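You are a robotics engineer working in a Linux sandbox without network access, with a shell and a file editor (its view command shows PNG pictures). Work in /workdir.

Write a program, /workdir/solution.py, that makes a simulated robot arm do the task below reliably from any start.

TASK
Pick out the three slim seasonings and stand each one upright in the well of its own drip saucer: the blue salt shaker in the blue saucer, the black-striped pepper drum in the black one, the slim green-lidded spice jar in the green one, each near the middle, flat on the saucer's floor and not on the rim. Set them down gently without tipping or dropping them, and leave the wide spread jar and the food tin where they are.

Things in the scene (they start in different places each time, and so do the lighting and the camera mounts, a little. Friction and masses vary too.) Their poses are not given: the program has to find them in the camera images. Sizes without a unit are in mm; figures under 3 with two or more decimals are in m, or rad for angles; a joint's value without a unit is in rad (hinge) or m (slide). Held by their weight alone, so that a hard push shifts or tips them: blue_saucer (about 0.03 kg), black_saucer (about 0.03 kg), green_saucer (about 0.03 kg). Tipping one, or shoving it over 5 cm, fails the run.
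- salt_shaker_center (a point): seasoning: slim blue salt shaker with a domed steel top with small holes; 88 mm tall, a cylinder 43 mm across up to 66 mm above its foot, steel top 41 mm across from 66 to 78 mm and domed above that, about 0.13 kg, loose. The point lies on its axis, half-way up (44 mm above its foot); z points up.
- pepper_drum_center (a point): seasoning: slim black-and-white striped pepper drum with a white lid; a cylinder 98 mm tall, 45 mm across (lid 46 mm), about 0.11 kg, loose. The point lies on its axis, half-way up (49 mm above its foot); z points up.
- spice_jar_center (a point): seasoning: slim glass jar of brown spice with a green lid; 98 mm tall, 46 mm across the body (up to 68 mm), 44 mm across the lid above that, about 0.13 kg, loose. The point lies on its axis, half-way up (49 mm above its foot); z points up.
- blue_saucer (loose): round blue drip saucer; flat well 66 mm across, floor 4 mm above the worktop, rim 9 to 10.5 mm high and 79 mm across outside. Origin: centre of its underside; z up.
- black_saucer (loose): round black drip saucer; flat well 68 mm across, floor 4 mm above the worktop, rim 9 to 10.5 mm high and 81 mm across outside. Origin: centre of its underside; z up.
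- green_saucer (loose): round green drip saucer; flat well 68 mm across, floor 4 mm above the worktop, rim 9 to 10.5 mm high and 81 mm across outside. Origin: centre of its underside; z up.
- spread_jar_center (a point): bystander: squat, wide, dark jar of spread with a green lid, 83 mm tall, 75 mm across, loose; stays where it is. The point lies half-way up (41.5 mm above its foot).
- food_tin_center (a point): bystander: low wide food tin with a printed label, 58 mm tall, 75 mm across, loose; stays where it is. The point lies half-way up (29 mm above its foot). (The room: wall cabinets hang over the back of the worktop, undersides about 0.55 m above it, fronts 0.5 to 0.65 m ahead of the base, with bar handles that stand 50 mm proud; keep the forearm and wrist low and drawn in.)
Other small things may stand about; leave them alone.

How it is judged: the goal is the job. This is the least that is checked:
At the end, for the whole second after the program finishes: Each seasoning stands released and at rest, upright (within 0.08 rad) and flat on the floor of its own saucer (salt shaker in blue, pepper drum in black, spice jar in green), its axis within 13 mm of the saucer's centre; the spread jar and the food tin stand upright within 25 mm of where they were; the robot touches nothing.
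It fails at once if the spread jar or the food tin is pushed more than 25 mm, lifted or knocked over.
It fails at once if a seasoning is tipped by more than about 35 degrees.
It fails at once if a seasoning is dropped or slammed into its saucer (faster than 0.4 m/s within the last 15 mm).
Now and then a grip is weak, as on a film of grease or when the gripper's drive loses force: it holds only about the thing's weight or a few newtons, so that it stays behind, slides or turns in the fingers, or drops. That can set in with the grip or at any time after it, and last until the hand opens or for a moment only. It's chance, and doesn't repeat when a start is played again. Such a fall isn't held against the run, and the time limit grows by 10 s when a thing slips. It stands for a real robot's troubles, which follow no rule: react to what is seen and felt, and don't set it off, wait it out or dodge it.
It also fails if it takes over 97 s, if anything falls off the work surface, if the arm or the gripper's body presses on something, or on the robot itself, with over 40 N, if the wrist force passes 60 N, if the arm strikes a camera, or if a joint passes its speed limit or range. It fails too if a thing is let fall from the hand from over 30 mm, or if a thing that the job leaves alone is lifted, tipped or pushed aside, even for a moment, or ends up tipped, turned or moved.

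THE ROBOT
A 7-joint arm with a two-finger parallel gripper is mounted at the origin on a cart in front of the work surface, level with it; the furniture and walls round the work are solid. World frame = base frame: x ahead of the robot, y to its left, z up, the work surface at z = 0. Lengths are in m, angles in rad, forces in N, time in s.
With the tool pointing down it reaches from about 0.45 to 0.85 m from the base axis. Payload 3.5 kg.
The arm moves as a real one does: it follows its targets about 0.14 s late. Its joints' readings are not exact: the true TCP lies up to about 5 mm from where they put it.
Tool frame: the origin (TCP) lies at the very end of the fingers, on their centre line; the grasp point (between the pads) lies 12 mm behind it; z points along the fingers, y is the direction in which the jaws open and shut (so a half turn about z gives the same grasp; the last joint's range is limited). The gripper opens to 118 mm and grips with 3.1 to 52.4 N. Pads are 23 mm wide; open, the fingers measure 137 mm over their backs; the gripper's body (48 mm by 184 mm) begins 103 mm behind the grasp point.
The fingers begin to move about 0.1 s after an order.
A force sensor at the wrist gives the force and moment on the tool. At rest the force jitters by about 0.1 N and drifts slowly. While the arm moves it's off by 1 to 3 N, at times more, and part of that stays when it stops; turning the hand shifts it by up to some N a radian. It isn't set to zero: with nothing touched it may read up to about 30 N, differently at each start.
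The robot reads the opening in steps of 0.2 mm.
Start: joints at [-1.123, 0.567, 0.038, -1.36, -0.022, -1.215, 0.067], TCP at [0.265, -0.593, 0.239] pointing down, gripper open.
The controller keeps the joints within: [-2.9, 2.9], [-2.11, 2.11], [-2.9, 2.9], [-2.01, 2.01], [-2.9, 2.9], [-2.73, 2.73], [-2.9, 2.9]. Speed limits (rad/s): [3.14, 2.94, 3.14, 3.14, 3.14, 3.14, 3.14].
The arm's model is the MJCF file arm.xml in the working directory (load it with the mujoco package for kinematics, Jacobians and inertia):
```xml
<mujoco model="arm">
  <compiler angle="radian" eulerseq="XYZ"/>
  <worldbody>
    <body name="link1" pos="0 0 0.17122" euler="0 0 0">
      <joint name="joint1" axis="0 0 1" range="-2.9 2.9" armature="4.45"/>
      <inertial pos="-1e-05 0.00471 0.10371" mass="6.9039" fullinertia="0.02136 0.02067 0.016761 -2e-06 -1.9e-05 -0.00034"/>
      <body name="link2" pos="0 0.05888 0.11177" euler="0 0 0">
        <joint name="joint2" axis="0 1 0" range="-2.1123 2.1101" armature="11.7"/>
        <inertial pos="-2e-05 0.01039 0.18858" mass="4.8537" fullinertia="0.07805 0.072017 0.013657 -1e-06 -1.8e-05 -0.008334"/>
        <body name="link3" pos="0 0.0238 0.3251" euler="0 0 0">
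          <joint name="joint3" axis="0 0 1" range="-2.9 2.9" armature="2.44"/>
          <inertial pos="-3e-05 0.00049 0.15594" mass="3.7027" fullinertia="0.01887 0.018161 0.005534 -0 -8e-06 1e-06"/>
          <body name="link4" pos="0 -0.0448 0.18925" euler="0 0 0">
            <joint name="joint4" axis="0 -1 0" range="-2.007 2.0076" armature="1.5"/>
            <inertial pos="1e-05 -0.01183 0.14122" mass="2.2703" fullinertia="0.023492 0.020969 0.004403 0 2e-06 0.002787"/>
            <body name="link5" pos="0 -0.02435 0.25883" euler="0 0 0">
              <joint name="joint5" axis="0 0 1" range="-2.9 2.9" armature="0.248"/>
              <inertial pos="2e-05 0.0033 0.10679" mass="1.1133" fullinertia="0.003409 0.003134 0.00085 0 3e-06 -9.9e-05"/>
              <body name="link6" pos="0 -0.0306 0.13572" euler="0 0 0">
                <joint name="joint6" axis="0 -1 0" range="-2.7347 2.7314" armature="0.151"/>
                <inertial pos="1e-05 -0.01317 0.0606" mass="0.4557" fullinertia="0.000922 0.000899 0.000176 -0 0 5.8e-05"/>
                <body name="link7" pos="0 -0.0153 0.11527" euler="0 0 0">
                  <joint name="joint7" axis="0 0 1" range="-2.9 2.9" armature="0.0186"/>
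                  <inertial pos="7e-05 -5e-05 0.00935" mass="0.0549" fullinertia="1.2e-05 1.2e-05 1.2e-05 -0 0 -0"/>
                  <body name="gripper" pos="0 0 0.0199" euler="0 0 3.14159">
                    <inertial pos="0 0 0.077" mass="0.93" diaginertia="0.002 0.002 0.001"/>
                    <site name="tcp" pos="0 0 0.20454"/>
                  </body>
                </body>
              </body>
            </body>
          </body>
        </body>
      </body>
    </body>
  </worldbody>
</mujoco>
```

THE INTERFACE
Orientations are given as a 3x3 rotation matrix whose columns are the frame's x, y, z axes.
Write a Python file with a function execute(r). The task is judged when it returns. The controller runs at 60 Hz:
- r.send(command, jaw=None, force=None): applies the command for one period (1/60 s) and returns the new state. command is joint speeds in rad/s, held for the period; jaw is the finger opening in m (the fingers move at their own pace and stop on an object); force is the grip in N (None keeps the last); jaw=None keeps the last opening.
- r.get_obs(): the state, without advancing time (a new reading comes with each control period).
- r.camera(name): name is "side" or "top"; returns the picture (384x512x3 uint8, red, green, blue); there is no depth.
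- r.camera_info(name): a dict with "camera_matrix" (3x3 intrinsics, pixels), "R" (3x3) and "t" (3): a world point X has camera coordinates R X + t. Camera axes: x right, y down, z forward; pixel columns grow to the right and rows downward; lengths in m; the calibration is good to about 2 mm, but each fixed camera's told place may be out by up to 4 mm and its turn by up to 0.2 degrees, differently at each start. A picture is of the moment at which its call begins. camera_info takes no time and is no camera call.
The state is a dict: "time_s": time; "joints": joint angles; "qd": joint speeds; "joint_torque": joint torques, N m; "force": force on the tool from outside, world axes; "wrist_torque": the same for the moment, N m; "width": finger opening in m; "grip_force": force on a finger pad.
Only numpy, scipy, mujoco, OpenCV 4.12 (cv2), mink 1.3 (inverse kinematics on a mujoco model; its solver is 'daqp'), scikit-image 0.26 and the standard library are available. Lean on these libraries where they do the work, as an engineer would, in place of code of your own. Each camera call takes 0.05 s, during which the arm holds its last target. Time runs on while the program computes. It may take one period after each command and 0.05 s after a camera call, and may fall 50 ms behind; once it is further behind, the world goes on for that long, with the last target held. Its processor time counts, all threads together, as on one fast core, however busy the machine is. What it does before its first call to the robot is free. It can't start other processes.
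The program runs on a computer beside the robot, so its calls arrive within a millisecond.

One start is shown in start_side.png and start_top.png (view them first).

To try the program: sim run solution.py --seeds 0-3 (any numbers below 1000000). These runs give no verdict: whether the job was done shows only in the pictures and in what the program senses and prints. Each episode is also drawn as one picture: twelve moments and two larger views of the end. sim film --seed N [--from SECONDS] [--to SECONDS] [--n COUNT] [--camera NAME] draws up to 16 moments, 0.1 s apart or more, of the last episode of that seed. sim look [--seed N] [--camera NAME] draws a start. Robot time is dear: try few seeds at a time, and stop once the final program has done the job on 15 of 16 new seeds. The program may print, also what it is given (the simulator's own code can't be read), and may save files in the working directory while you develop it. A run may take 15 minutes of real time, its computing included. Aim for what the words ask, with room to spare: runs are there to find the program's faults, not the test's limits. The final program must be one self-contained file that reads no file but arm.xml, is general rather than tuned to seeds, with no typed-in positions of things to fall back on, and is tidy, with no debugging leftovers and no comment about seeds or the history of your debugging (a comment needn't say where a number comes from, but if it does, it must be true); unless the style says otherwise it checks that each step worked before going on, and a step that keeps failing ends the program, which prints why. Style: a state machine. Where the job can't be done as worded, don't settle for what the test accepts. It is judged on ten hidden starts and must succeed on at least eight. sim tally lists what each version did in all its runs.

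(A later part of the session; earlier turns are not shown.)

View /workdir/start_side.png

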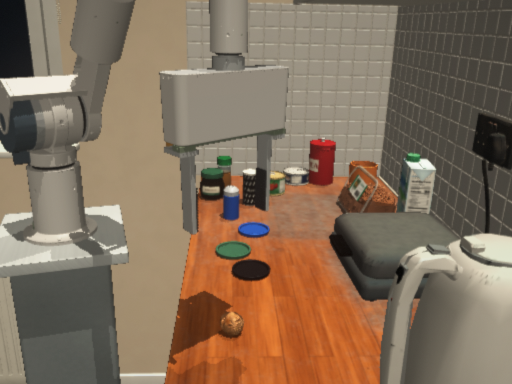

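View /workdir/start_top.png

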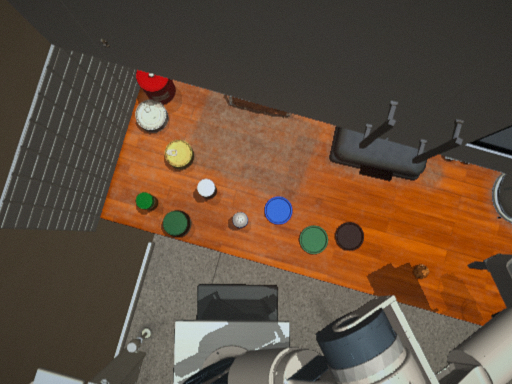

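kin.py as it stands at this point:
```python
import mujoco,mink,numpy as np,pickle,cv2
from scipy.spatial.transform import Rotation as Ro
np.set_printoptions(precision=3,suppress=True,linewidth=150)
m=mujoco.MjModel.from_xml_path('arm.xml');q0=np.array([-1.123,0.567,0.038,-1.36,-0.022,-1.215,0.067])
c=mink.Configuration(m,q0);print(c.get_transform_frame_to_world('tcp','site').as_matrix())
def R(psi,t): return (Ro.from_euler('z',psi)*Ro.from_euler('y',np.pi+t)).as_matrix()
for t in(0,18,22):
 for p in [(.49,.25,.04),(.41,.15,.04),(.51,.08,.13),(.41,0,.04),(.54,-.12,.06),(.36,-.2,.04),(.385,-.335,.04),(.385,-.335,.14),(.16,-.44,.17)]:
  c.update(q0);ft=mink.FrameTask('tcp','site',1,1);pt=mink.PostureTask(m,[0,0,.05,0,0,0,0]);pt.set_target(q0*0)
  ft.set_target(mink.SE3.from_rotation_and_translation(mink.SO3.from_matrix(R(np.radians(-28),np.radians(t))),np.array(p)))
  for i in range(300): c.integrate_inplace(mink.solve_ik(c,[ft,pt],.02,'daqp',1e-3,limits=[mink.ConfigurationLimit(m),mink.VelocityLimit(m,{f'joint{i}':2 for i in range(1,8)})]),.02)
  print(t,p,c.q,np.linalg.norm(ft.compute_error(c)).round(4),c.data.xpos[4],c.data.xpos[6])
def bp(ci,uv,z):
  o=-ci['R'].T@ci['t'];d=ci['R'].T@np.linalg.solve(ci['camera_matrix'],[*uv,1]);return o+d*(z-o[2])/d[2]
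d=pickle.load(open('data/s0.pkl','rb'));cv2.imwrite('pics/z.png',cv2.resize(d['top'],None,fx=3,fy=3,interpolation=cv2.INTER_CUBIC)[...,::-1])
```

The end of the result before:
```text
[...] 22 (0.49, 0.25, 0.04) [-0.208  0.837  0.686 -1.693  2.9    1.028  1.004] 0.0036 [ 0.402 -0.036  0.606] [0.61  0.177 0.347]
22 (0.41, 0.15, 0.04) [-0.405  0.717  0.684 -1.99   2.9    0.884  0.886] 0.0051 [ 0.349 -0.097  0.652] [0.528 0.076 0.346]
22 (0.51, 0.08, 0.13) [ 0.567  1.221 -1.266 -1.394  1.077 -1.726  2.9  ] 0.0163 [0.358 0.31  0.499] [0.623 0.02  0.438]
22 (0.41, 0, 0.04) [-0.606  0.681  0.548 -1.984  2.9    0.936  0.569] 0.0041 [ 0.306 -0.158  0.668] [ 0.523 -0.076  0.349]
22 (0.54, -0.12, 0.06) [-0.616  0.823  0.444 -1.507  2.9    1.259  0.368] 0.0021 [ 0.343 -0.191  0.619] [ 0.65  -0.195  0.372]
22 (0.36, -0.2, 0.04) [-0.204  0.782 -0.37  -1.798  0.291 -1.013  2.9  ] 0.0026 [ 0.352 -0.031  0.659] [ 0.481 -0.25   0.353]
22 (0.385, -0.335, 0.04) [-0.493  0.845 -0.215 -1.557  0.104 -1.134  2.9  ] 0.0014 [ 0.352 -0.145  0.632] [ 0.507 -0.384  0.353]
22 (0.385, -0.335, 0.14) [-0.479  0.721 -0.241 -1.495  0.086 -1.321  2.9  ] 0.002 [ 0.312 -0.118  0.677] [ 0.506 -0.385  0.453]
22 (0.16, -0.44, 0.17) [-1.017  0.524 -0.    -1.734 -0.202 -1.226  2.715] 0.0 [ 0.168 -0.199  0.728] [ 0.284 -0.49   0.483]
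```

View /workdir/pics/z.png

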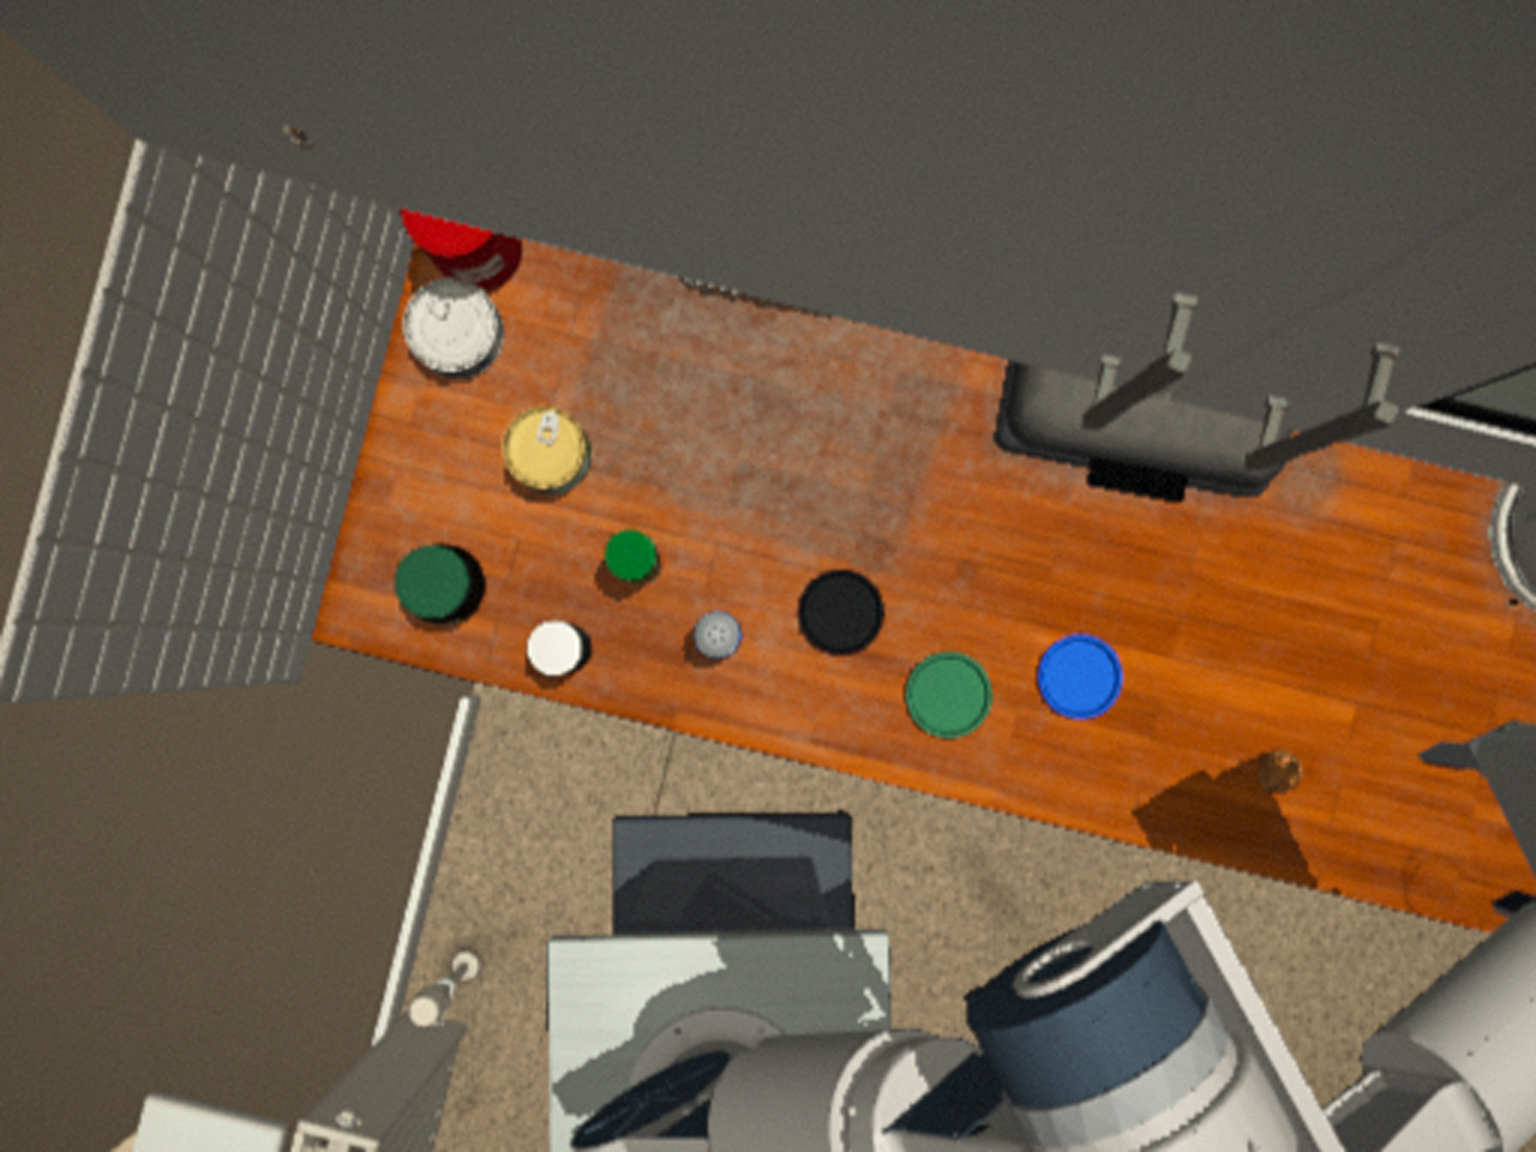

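```bash
cd /workdir; sed -i "s/Ro.from_euler('y',np.pi+t))/Ro.from_euler('y',np.pi+t)*Ro.from_euler('z',np.pi))/; s/for t in(0,18,22)/for t in(18,22)/; s/\[0,0,.05,0,0,0,0\]/[0,0,.02,0,0,0,0]/" kin.py; cat >> kin.py <<'E'
c=d['top_i']
for n,uv,z in [('cab',(400,208),.55),('cab',(1010,360),.55),('h',(1088,422),.58),('h',(1252,462),.58),('wall',(315,635),0),('wall',(410,270),0),('edge',(1490,925),0),('press',(1000,440),.05),('press',(1090,490),.05)]:
  p=bp(c,(np.array(uv)-1)/3,z);print(n,p,p[:2]@[.97,-.24],p[:2]@[.24,.97])
E
python kin.py
```

```text
[[ 0.408 -0.913 -0.     0.265]
 [-0.913 -0.408 -0.    -0.593]
 [ 0.     0.    -1.     0.238]
 [ 0.     0.     0.     1.   ]]
18 (0.49, 0.25, 0.04) [ 0.381  0.755 -0.    -1.624  0.287 -0.988  0.684] 0.0 [0.313 0.166 0.658] [0.58  0.216 0.366]
18 (0.41, 0.15, 0.04) [ 0.257  0.631  0.    -1.922  0.285 -0.843  0.529] 0.0 [0.284 0.114 0.698] [0.502 0.116 0.365]
18 (0.51, 0.08, 0.13) [ 0.103  0.616  0.    -1.619  0.188 -1.177  0.496] 0.0 [0.292 0.068 0.703] [0.603 0.046 0.455]
18 (0.41, 0, 0.04) [-0.035  0.623  0.    -1.954  0.18  -0.857  0.315] 0.0 [0.301 0.027 0.701] [ 0.506 -0.034  0.365]
18 (0.54, -0.12, 0.06) [-0.212  0.781  0.    -1.516  0.093 -1.149  0.226] 0.0 [ 0.362 -0.039  0.648] [ 0.637 -0.155  0.384]
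18 (0.36, -0.2, 0.04) [-0.441  0.636  0.    -1.941  0.019 -0.879  0.033] 0.0 [ 0.292 -0.096  0.697] [ 0.459 -0.236  0.363]
18 (0.385, -0.335, 0.04) [-0.625  0.751 -0.    -1.673 -0.049 -1.03  -0.104] 0.0 [ 0.307 -0.175  0.659] [ 0.486 -0.372  0.363]
18 (0.385, -0.335, 0.14) [-0.625  0.619  0.    -1.608 -0.045 -1.227 -0.114] 0.0 [ 0.264 -0.144  0.702] [ 0.486 -0.372  0.463]
18 (0.16, -0.44, 0.17) [-1.037  0.486  0.    -1.774 -0.177 -1.158 -0.454] 0.0 [ 0.155 -0.187  0.738] [ 0.265 -0.48   0.491]
22 (0.49, 0.25, 0.04) [ 0.353  0.787  0.    -1.576  0.325 -1.065  0.642] 0.0 [0.329 0.162 0.646] [0.601 0.205 0.358]
22 (0.41, 0.15, 0.04) [ 0.228  0.664 -0.    -1.874  0.314 -0.923  0.486] 0.0 [0.3   0.109 0.688] [0.523 0.105 0.358]
22 (0.51, 0.08, 0.13) [ 0.083  0.655  0.    -1.564  0.215 -1.257  0.471] 0.0 [0.309 0.064 0.691] [0.623 0.035 0.448]
22 (0.41, 0, 0.04) [-0.054  0.66   0.    -1.899  0.196 -0.943  0.29 ] 0.0 [0.317 0.021 0.689] [ 0.526 -0.045  0.357]
22 (0.54, -0.12, 0.06) [-0.221  0.823  0.    -1.447  0.105 -1.244  0.215] 0.0 [ 0.376 -0.046  0.633] [ 0.657 -0.165  0.376]
22 (0.36, -0.2, 0.04) [-0.443  0.675 -0.    -1.883  0.021 -0.968  0.031] 0.0 [ 0.307 -0.103  0.685] [ 0.479 -0.246  0.355]
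22 (0.385, -0.335, 0.04) [-0.62   0.792  0.    -1.609 -0.054 -1.123 -0.098] 0.0 [ 0.32  -0.182  0.644] [ 0.506 -0.382  0.354]
22 (0.385, -0.335, 0.14) [-0.62   0.662 -0.    -1.548 -0.051 -1.312 -0.109] 0.0 [ 0.279 -0.153  0.689] [ 0.506 -0.382  0.454]
22 (0.16, -0.44, 0.17) [-1.017  0.524 -0.    -1.734 -0.202 -1.226 -0.426] 0.0 [ 0.168 -0.199  0.728] [ 0.284 -0.49   0.483]
cab [0.668 0.161 0.55 ] 0.6092905333608536 0.3162112138481573
cab [ 0.575 -0.183  0.55 ] 0.6016280066329205 -0.039736624991527636
h [ 0.534 -0.22   0.58 ] 0.5709089947984807 -0.0847078115338351
h [ 0.511 -0.308  0.58 ] 0.5694010705761399 -0.17651396808615666
wall [0.435 0.377 0.   ] 0.33173069592057924 0.4698296443417722
wall [0.779 0.285 0.   ] 0.6868921804802331 0.4629906477515823
edge [ 0.143 -0.716  0.   ] 0.31091236474204476 -0.6600969216709905
press [ 0.6   -0.261  0.05 ] 0.6444490280552386 -0.1095066485648094
press [ 0.553 -0.342  0.05 ] 0.6180741647709859 -0.19909434641748283
```

```bash
cd /workdir; cat > col.py <<'E'
import pickle,cv2,numpy as np
np.set_printoptions(precision=2,suppress=True,linewidth=200)
D=[pickle.load(open(f'data/s{i}.pkl','rb')) for i in range(16)]
def rect(d,z=0.0):
    c=d['top_i'];xs=np.arange(0.8,0.2,-0.002);ys=np.arange(0.55,-0.45,-0.002)
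    X,Y=np.meshgrid(xs,ys,indexing='ij');P=np.stack([X,Y,X*0+z],-1)@c['R'].T+c['t'];p=P@c['camera_matrix'].T
    return cv2.remap(d['top'],(p[...,0]/p[...,2]).astype('f'),(p[...,1]/p[...,2]).astype('f'),cv2.INTER_LINEAR)
T=[rect(d) for d in D]
M=np.vstack([np.hstack(T[i*4:i*4+4]) for i in range(4)]);M=cv2.blur(M,(5,5));H=cv2.cvtColor(M,cv2.COLOR_RGB2HSV)
for n,ps in dict(salt=[(275,186),(694,188),(1237,441),(145,458),(1777,1085),(695,1094),(1193,792)],pep=[(198,190),(1140,461),(238,450),(640,1056)],spice=[(235,148),(1200,488),(781,1084),(1142,755),(1688,1093)],spread=[(142,160),(1284,485),(1240,747),(1739,1048),(647,459)],gs=[(381,216),(343,472),(1446,508),(877,1125),(1940,1113),(1380,820)],bs=[(444,209),(939,1107),(1880,1120),(1380,520)],ks=[(333,176),(1341,478),(1834,1078),(830,1080),(1834,813),(1844,177),(1946,813)],tin=[(195,103),(190,394),(1200,402)],wood=[(400,130),(300,90),(810,1100),(1300,390),(300,390),(1300,700),(1800,690),(1175,157),(1810,820),(1800,990)],floor=[(200,250),(200,550),(1200,550),(1700,850)]).items():
    print(n,*[f"{M[y,x]}{H[y,x]}" for x,y in ps])
S=[cv2.resize(d['side'][130:300,160:320],None,fx=3,fy=3,interpolation=cv2.INTER_CUBIC) for d in D]
cv2.imwrite('pics/m.png',np.vstack([np.hstack(S[i*4:i*4+4]) for i in (0,1,3)])[...,::-1])
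E
python col.py
```

View /workdir/pics/m.png

```text
salt [169 171 166][ 42   7 171] [186 189 193][107   9 193] [195 190 203][132  16 203] [225 225 231][120   7 231] [230 233 238][109   9 238] [211 208 214][135   7 214] [191 190 197][124   9 197]
pep [243 240 229][ 24  15 243] [211 214 223][113  14 223] [236 242 249][106  13 249] [246 244 238][ 23   8 246]
spice [  0 116  41][ 71 255 116] [ 29 123  50][ 67 195 123] [  1 129  49][ 71 253 129] [ 34 117  48][ 65 181 117] [ 40 149  60][ 65 187 149]
spread [40 96 62][ 72 149  96] [ 59 108  74][ 69 116 108] [ 59 105  72][ 68 112 105] [ 75 134  90][ 68 112 134] [ 50 129  87][ 74 156 129]
gs [ 60 134  90][ 72 141 134] [ 83 187 132][ 74 142 187] [ 71 136 101][ 74 122 136] [28 58 43][ 75 132  58] [102 196 148][ 75 122 196] [ 72 140 102][ 73 124 140]
bs [ 35 111 224][108 215 224] [ 16  53 121][109 221 121] [ 87 165 244][105 164 244] [ 57 109 226][111 191 226]
ks [33 34 34][90  8 34] [62 52 53][177  41  62] [101  91  91][  0  25 101] [20 21 23][110  33  23] [194 111  54][ 12 184 194] [81 80 87][124  21  87] [25 26 30][114  43  30]
tin [229 199 109][ 23 134 229] [236 241 152][ 32  94 241] [211 214 137][ 31  92 214]
wood [172  86  29][ 12 212 172] [145 109  83][ 13 109 145] [99 55 29][ 11 180  99] [144 111  94][ 10  89 144] [180 136 108][ 12 102 180] [154 112  89][ 11 108 154] [143 111  93][ 11  89 143] [81 46 25][ 11 176  81] [105  57  30][ 11 182 105] [178 139 114][ 12  92 178]
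floor [151 132 103][ 18  81 151] [143 136 127][ 17  29 143] [123 112 100][ 16  48 123] [164 145 122][ 16  65 164]
```

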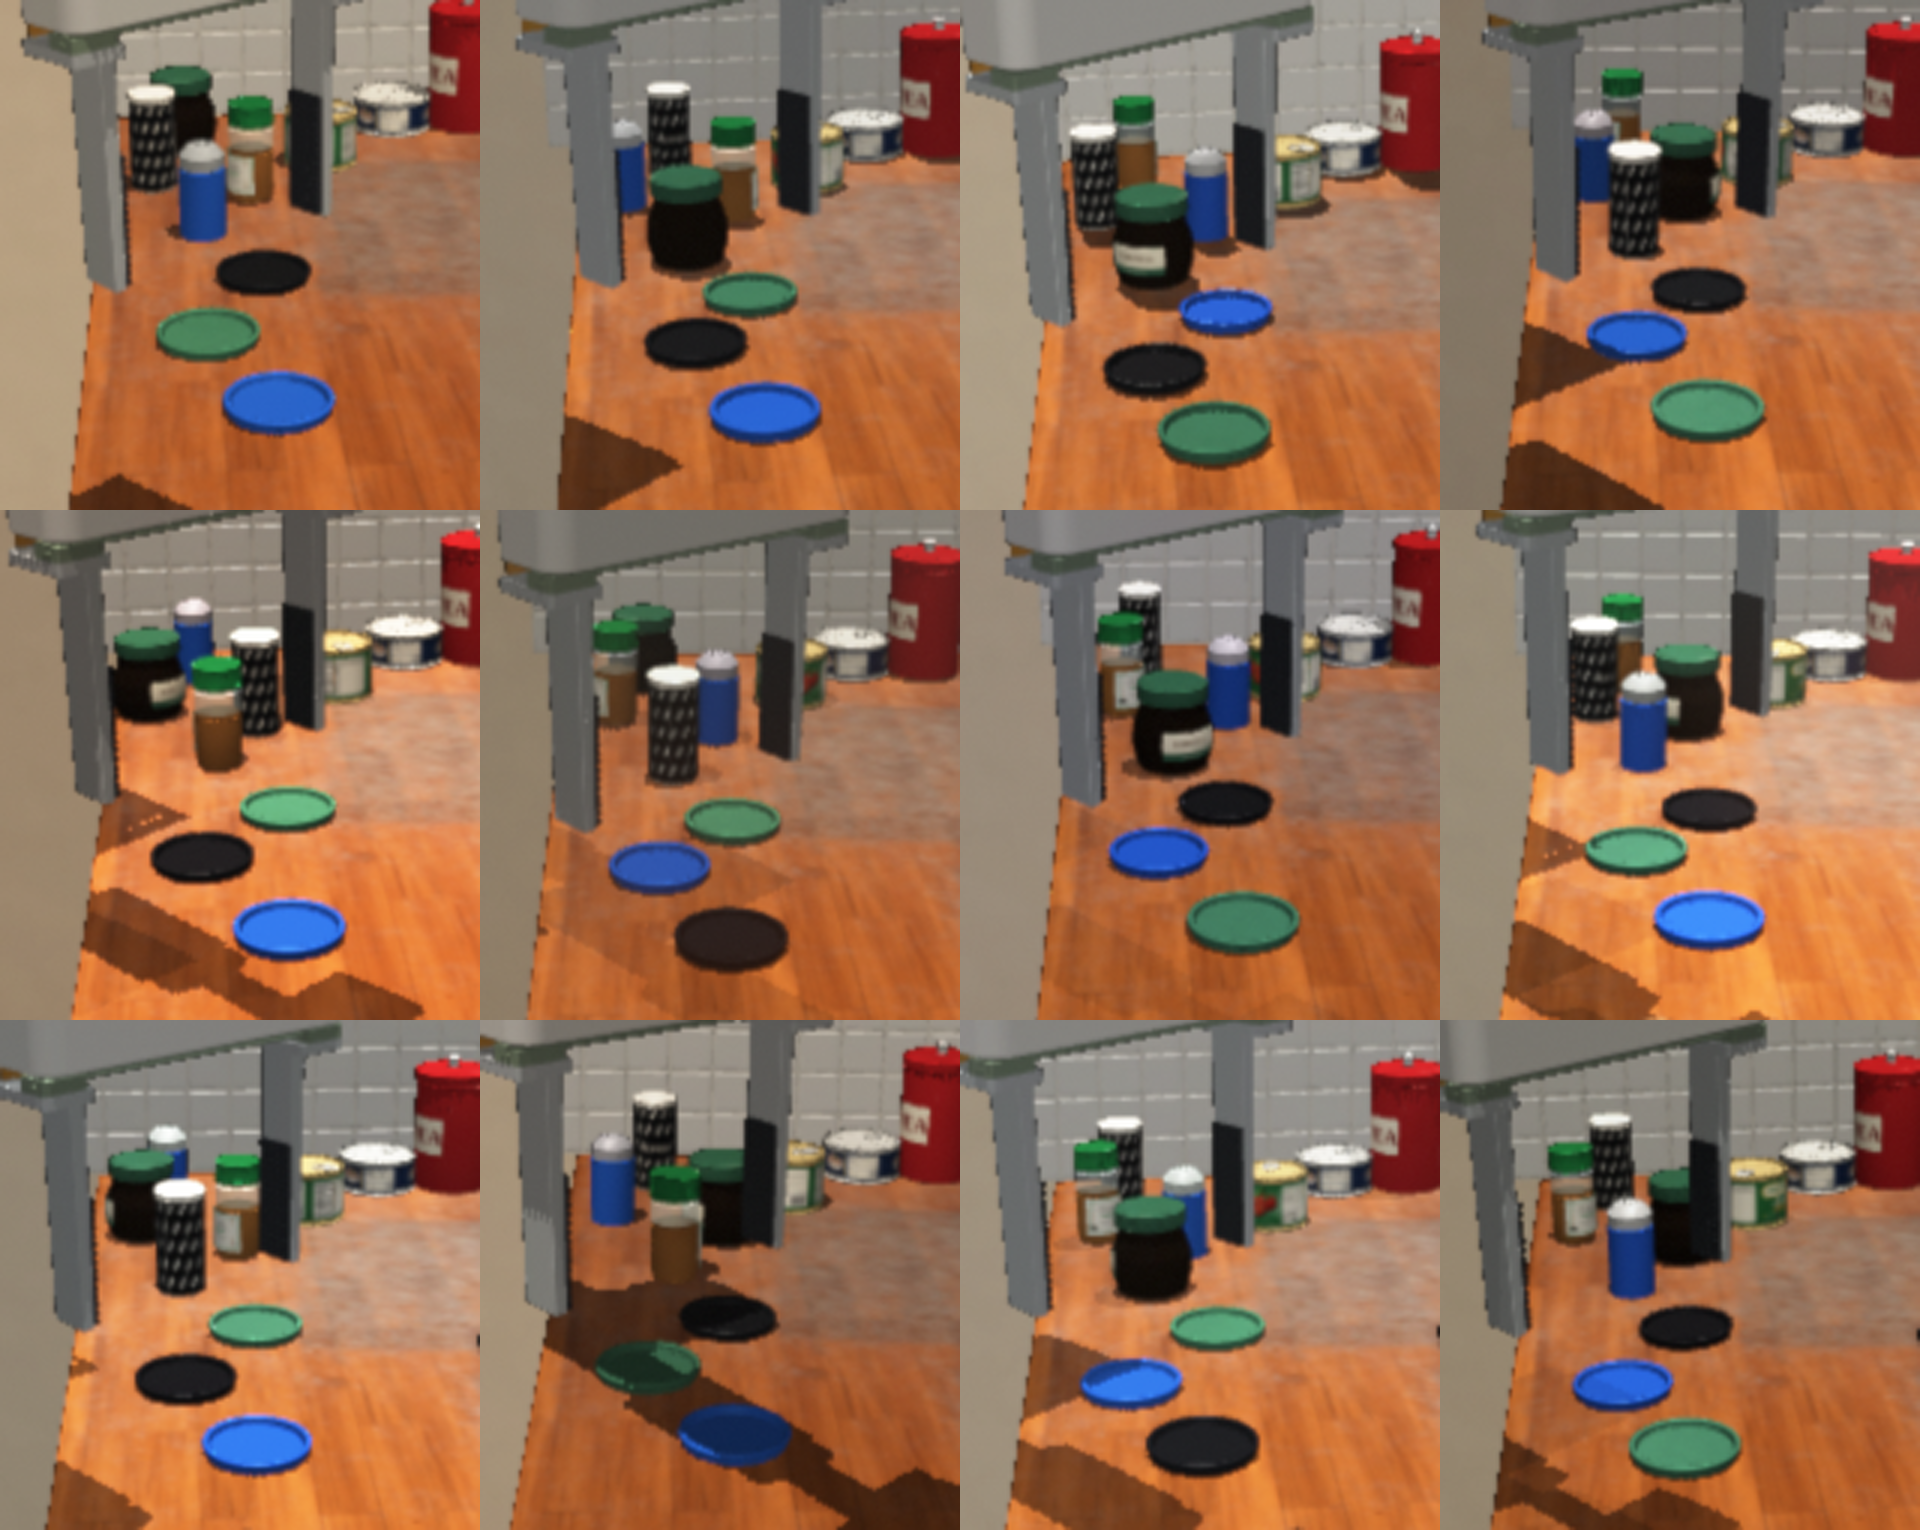

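```bash
cd /workdir; cat > p1.py <<'E'
"""Stand the three seasonings in their drip saucers."""
from dataclasses import dataclass
from itertools import permutations

import cv2
import mink
import mujoco
import numpy as np
from scipy.ndimage import gaussian_filter1d, map_coordinates
from scipy.optimize import least_squares
from scipy.spatial.transform import Rotation
from skimage.graph import MCP_Geometric

cv2.setNumThreads(1)


class StepFailed(Exception):
    """A step did not work; the message says why."""


# ---------------------------------------------------------------- the things

@dataclass(frozen=True)
class Shape:
    """An upright round thing, and the disc that it shows to the top camera."""
    radius: float
    height: float
    disc_colour: str
    disc_radius: float
    disc_z: float
    disc_tolerance: float


SHAPES = {
    "salt shaker": Shape(0.0215, 0.088, "grey", 0.0205, 0.076, 0.0016),
    "pepper drum": Shape(0.0225, 0.098, "white", 0.023, 0.098, 0.0013),
    "spice jar": Shape(0.023, 0.098, "vivid green", 0.022, 0.098, 0.002),
    "blue saucer": Shape(0.0395, 0.0105, "blue", 0.0395, 0.008, 0.002),
    "black saucer": Shape(0.0405, 0.0105, "black", 0.0405, 0.008, 0.002),
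    "green saucer": Shape(0.0405, 0.0105, "green", 0.0405, 0.008, 0.002),
    "spread jar": Shape(0.0375, 0.083, "green", 0.034, 0.083, 0.0025),
    "food tin": Shape(0.0375, 0.058, "yellow", 0.036, 0.058, 0.004),
}
SAUCER_OF = {"salt shaker": "blue saucer", "pepper drum": "black saucer", "spice jar": "green saucer"}
BYSTANDERS = ("spread jar", "food tin")
SAUCER_FLOOR = 0.004


# ---------------------------------------------------------------- seeing

def ramp(value, low, high):
    """0 at `low`, 1 at `high`, linear in between."""
    return np.clip((value - low) / (high - low), 0.0, 1.0)


def circle(count):
    angles = np.linspace(0, 2 * np.pi, count, endpoint=False)
    return np.column_stack([np.cos(angles), np.sin(angles)])


def at_height(xy, z):
    return np.concatenate([xy, np.full(np.shape(xy)[:-1] + (1,), z)], axis=-1)


def likeness(rgb, colour):
    """How well each pixel matches a named colour, from 0 to 1, in light or in shade."""
    r, g, b = (rgb[..., i].astype(np.float32) + 1 for i in range(3))
    value = np.maximum(np.maximum(r, g), b)
    if colour == "green":
        return ramp(1 - r / g, 0.1, 0.3) * ramp(1 - b / g, 0.05, 0.2)
    if colour == "vivid green":
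        return ramp(1 - r / g, 0.55, 0.7) * ramp(1 - b / g, 0.3, 0.45)
    if colour == "blue":
        return ramp(1 - r / b, 0.25, 0.5) * ramp(1 - g / b, 0.05, 0.2)
    if colour == "yellow":
        return ramp(g / r, 0.72, 0.8) * ramp(1 - b / r, 0.15, 0.28) * ramp(r / g, 0.8, 0.9)
    if colour == "wood":
        return ramp(1 - g / r, 0.08, 0.16) * ramp(1 - b / r, 0.15, 0.25)
    neutral = ramp((value - np.minimum(np.minimum(r, g), b)) / (value + 15), 0.32, 0.18)
    if colour == "black":
        return neutral * ramp(value, 150, 110)
    if colour == "grey":
        return neutral * ramp(value, 35, 60)
    return neutral * ramp(value, 40, 200)


class View:
    """One picture with its calibration."""

    def __init__(self, robot, name):
        info = robot.camera_info(name)
        rotation, shift = np.asarray(info["R"]), np.asarray(info["t"])
        self.projection = np.asarray(info["camera_matrix"]) @ np.column_stack([rotation, shift])
        self.eye = -rotation.T @ shift
        self.image = robot.camera(name)

    def project(self, points):
        p = points @ self.projection[:, :3].T + self.projection[:, 3]
        return p[..., :2] / p[..., 2:]

    def sample(self, points):
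        """Colours seen at a two-dimensional array of world points."""
        pixels = self.project(points).astype(np.float32)
        return cv2.remap(self.image, pixels, None, cv2.INTER_LINEAR).astype(np.float32)

    def magnification(self, z):
        """Scale, about the point below the camera, from height z down to the worktop."""
        return self.eye[2] / (self.eye[2] - z)


class Grid:
    """A map of the worktop plane within the arm's reach."""

    def __init__(self, cell):
        self.cell = cell
        self.origin = np.array([0.15, -0.7])
        self.shape = (round(0.7 / cell), round(1.3 / cell))
        self.xy = self.origin + cell * np.stack(np.indices(self.shape), axis=-1)

    def index(self, xy):
        return tuple(np.round((xy - self.origin) / self.cell).astype(int))


MAP = Grid(0.0025)


def fit_disc(view, shape, xy):
    """Fit a circle to the colour edge round `xy`: its centre, radius and share of edge points on it."""
    rays = circle(48)
    steps = np.linspace(-0.005, 0.005, 21)
    for _ in range(3):
        lines = xy + rays[:, None] * (shape.disc_radius + steps)[None, :, None]
        colours = view.sample(at_height(lines, shape.disc_z))
        change = colours[:, -2:].mean(1) - colours[:, :4].mean(1)
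        slope = gaussian_filter1d(np.einsum("rsc,rc->rs", colours, change), 2, axis=1, order=1, mode="nearest")
        weight = np.maximum(slope - 0.5 * slope.max(1, keepdims=True), 0) + 1e-9
        edge = xy + rays * (shape.disc_radius + weight @ steps / weight.sum(1))[:, None]
        fit = least_squares(lambda p: np.linalg.norm(edge - p[:2], axis=1) - p[2],
                            [*xy, shape.disc_radius], loss="cauchy", f_scale=0.0005, max_nfev=12)
        xy = fit.x[:2]
    return xy, fit.x[2], np.mean(np.abs(fit.fun) < 0.001)


def find_thing(view, flat, worktop, name):
    """Where a thing's axis is: the best spot of its colour whose edge is a circle of its size."""
    shape = SHAPES[name]
    scale = view.magnification(shape.disc_z)
    radius = shape.disc_radius * scale / MAP.cell
    half = int(radius + 5)
    distance = np.hypot(*np.mgrid[-half:half + 1, -half:half + 1])
    inside = (distance < radius - 0.5) & (distance > radius - 6)
    outside = (distance > radius + 1) & (distance < radius + 4)
    kernel = (inside / inside.sum() - outside / outside.sum()).astype(np.float32)
    response = cv2.filter2D(likeness(flat, shape.disc_colour), -1, kernel) * worktop
    for _ in range(4):
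        peak = np.unravel_index(response.argmax(), response.shape)
        if response[peak] < 0.2:
            break
        guess = view.eye[:2] + (MAP.xy[peak] - view.eye[:2]) / scale
        xy, fitted_radius, support = fit_disc(view, shape, guess)
        DBG.append((name, response[peak], fitted_radius, support))
        if abs(fitted_radius - shape.disc_radius) < shape.disc_tolerance and support > 0.5:
            return xy
        cv2.circle(response, (int(peak[1]), int(peak[0])), int(radius), 0, -1)
    return None


def find_worktop(flat):
    """The worktop's outline: the hull of the largest stretch of richly coloured wood."""
    hsv = cv2.cvtColor(flat.astype(np.uint8), cv2.COLOR_RGB2HSV)
    wood = cv2.morphologyEx(cv2.inRange(hsv, (4, 135, 30), (17, 255, 255)), cv2.MORPH_OPEN, np.ones((3, 3)))
    outlines, _ = cv2.findContours(wood, cv2.RETR_EXTERNAL, cv2.CHAIN_APPROX_SIMPLE)
    if not outlines:
        raise StepFailed("the top camera does not show the worktop")
    hull = cv2.convexHull(max(outlines, key=cv2.contourArea))
    return cv2.fillConvexPoly(np.zeros(MAP.shape, np.uint8), hull, 1)


class Scene:
    """What one top picture shows: the named things, the worktop, and any other clutter on it."""

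    def __init__(self, view):
        flat = view.sample(at_height(MAP.xy, 0.0))
        self.worktop = find_worktop(flat)
        self.at = {name: find_thing(view, flat, self.worktop, name) for name in SHAPES}
        missing = [name for name, xy in self.at.items() if xy is None]
        if missing:
            raise StepFailed("cannot see standing upright: " + ", ".join(missing))
        clutter = ((likeness(flat, "wood") < 0.3) * self.worktop).astype(np.uint8)
        for name, xy in self.at.items():
            shape = SHAPES[name]
            rim = xy + (shape.radius + 0.006) * circle(24)
            top = view.eye[:2] + (rim - view.eye[:2]) * view.magnification(shape.height)
            cells = np.round((np.vstack([rim, top]) - MAP.origin) / MAP.cell).astype(np.int32)
            cv2.fillConvexPoly(clutter, cv2.convexHull(cells[:, ::-1].copy()), 0)
        self.clutter = cv2.morphologyEx(clutter, cv2.MORPH_OPEN, np.ones((4, 4)))
DBG=[]
E
cat > t1.py <<'E'
import pickle,time,sys
from p1 import *
class Fake:
    def __init__(s,d): s.d=d
    def camera(s,n): return s.d[n]
    def camera_info(s,n): return s.d[n+'_i']
if __name__=='__main__':
  out=[]
  for i in range(16):
    d=pickle.load(open(f'data/s{i}.pkl','rb'));v=View(Fake(d),'top');DBG.clear();t=time.process_time()
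    try: s=Scene(v)
    except StepFailed as e: print(e)
    print(i,'%.2f'%(time.process_time()-t),*['%s %.2f %.1f %.2f|'%(n[:5],a,b*1e3,c) for n,a,b,c in DBG])
    f=v.sample(at_height(MAP.xy,0)).astype('uint8');f[s.worktop==0]//=3;f[s.clutter>0]=(255,0,255)
    for n,xy in s.at.items(): cv2.circle(f,tuple(int(k) for k in MAP.index(xy)[::-1]),int(SHAPES[n].radius/MAP.cell),(0,255,255))
    out.append(f[::-1,::-1])
  cv2.imwrite('pics/m.png',np.vstack([np.hstack(out[i*4:i*4+4]) for i in range(4)])[...,::-1])
E
OMP_NUM_THREADS=1 python t1.py
```

View /workdir/pics/m.png

```text
0 0.77 salt  0.99 20.7 0.98| peppe 1.00 23.4 1.00| spice 0.97 22.0 0.96| blue  0.99 39.7 1.00| black 0.89 40.3 0.98| green 0.99 40.5 1.00| sprea 0.99 32.5 0.83| food  0.79 34.6 0.75|
1 0.42 salt  0.96 20.4 0.98| peppe 1.00 23.6 1.00| spice 0.97 22.1 0.96| blue  0.99 39.6 1.00| black 0.89 40.3 1.00| green 0.97 40.3 1.00| sprea 0.98 34.1 0.73| food  0.72 34.7 0.79|
2 0.36 salt  0.96 20.3 0.96| peppe 1.00 23.7 1.00| spice 0.98 21.7 0.83| blue  0.99 39.7 1.00| black 0.89 40.5 0.94| green 0.97 40.4 1.00| sprea 0.99 35.2 0.75| food  0.78 34.8 0.73|
3 0.41 salt  0.97 20.3 0.96| peppe 1.00 23.5 1.00| spice 0.98 22.0 0.94| blue  0.99 39.6 0.88| black 0.94 40.6 0.94| green 0.98 40.6 0.96| sprea 0.99 36.0 0.94| food  0.77 34.5 0.62|
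4 0.44 salt  0.99 20.1 0.92| peppe 1.00 23.5 1.00| spice 0.95 21.9 1.00| blue  1.00 39.7 1.00| black 0.89 40.5 0.90| green 0.98 40.3 1.00| sprea 0.98 33.9 0.54| food  0.77 34.3 0.83|
5 0.41 salt  0.98 20.3 1.00| peppe 1.00 23.5 1.00| spice 0.99 21.8 0.94| blue  1.00 39.4 1.00| black 0.86 40.2 0.98| green 0.96 40.1 1.00| sprea 0.97 32.2 0.81| food  0.69 34.9 0.71|
6 0.41 salt  0.95 20.2 0.98| peppe 0.99 23.4 1.00| spice 0.93 22.2 0.96| blue  1.00 39.7 1.00| black 0.78 40.8 1.00| green 0.97 40.8 1.00| sprea 0.93 37.6 0.94| sprea 0.93 35.5 0.94| food  0.72 34.5 0.69|
7 0.41 salt  1.00 20.6 0.98| peppe 1.00 23.4 1.00| spice 0.99 21.9 0.79| blue  0.99 39.8 1.00| black 0.92 40.4 1.00| green 0.97 40.4 1.00| sprea 0.97 35.7 0.94| food  0.80 34.3 0.73|
8 0.40 salt  0.98 20.3 1.00| peppe 1.00 23.6 1.00| spice 0.98 22.0 0.92| blue  0.99 39.5 1.00| black 0.87 40.3 1.00| green 0.97 40.4 1.00| sprea 0.98 35.8 0.88| food  0.69 34.9 0.69|
9 0.40 salt  0.98 20.2 1.00| peppe 0.99 23.6 1.00| spice 0.99 21.9 0.96| blue  1.00 39.7 1.00| black 0.90 40.5 1.00| green 0.98 40.3 1.00| sprea 0.98 35.5 1.00| food  0.70 34.8 0.71|
10 0.42 salt  0.95 20.5 0.98| peppe 1.00 23.3 1.00| spice 0.89 23.0 0.85| blue  0.98 39.6 1.00| black 0.80 40.7 0.88| green 0.94 40.4 1.00| sprea 0.91 37.2 1.00| sprea 0.90 36.0 0.92| food  0.80 34.2 0.77|
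cannot see standing upright: spread jar
11 0.45 salt  0.96 20.5 0.94| peppe 1.00 23.4 0.98| spice 0.95 21.9 1.00| blue  1.00 39.8 1.00| black 0.89 40.7 0.96| green 0.98 40.1 0.83| sprea 0.98 36.5 0.67| sprea 0.91 37.2 1.00| sprea 0.32 34.2 0.44| sprea 0.23 33.9 0.35| food  0.72 34.7 0.71|
12 0.41 salt  0.97 20.3 1.00| peppe 1.00 23.5 0.94| spice 0.98 22.1 0.96| blue  1.00 39.8 1.00| black 0.89 40.3 0.98| green 0.98 40.3 0.96| sprea 0.98 35.9 0.79| food  0.77 34.6 0.71|
13 0.40 salt  0.97 20.5 1.00| peppe 0.99 23.7 1.00| spice 0.96 21.9 0.98| blue  1.00 39.7 1.00| black 0.94 40.3 0.94| green 0.97 40.6 0.88| sprea 0.98 32.6 0.60| food  0.80 34.5 0.62|
14 0.42 salt  0.95 20.3 1.00| peppe 0.98 23.5 1.00| spice 0.94 22.2 0.92| blue  0.99 39.6 1.00| black 0.89 40.7 0.96| green 0.99 40.5 1.00| sprea 0.96 35.8 1.00| food  0.71 34.7 0.79|
15 0.42 salt  1.00 20.5 1.00| peppe 0.99 23.6 1.00| spice 0.93 22.3 0.90| blue  0.97 39.8 1.00| black 0.80 40.6 0.96| green 0.97 40.5 1.00| sprea 0.92 37.5 0.88| sprea 0.90 32.3 0.65| food  0.69 34.6 0.73|
```

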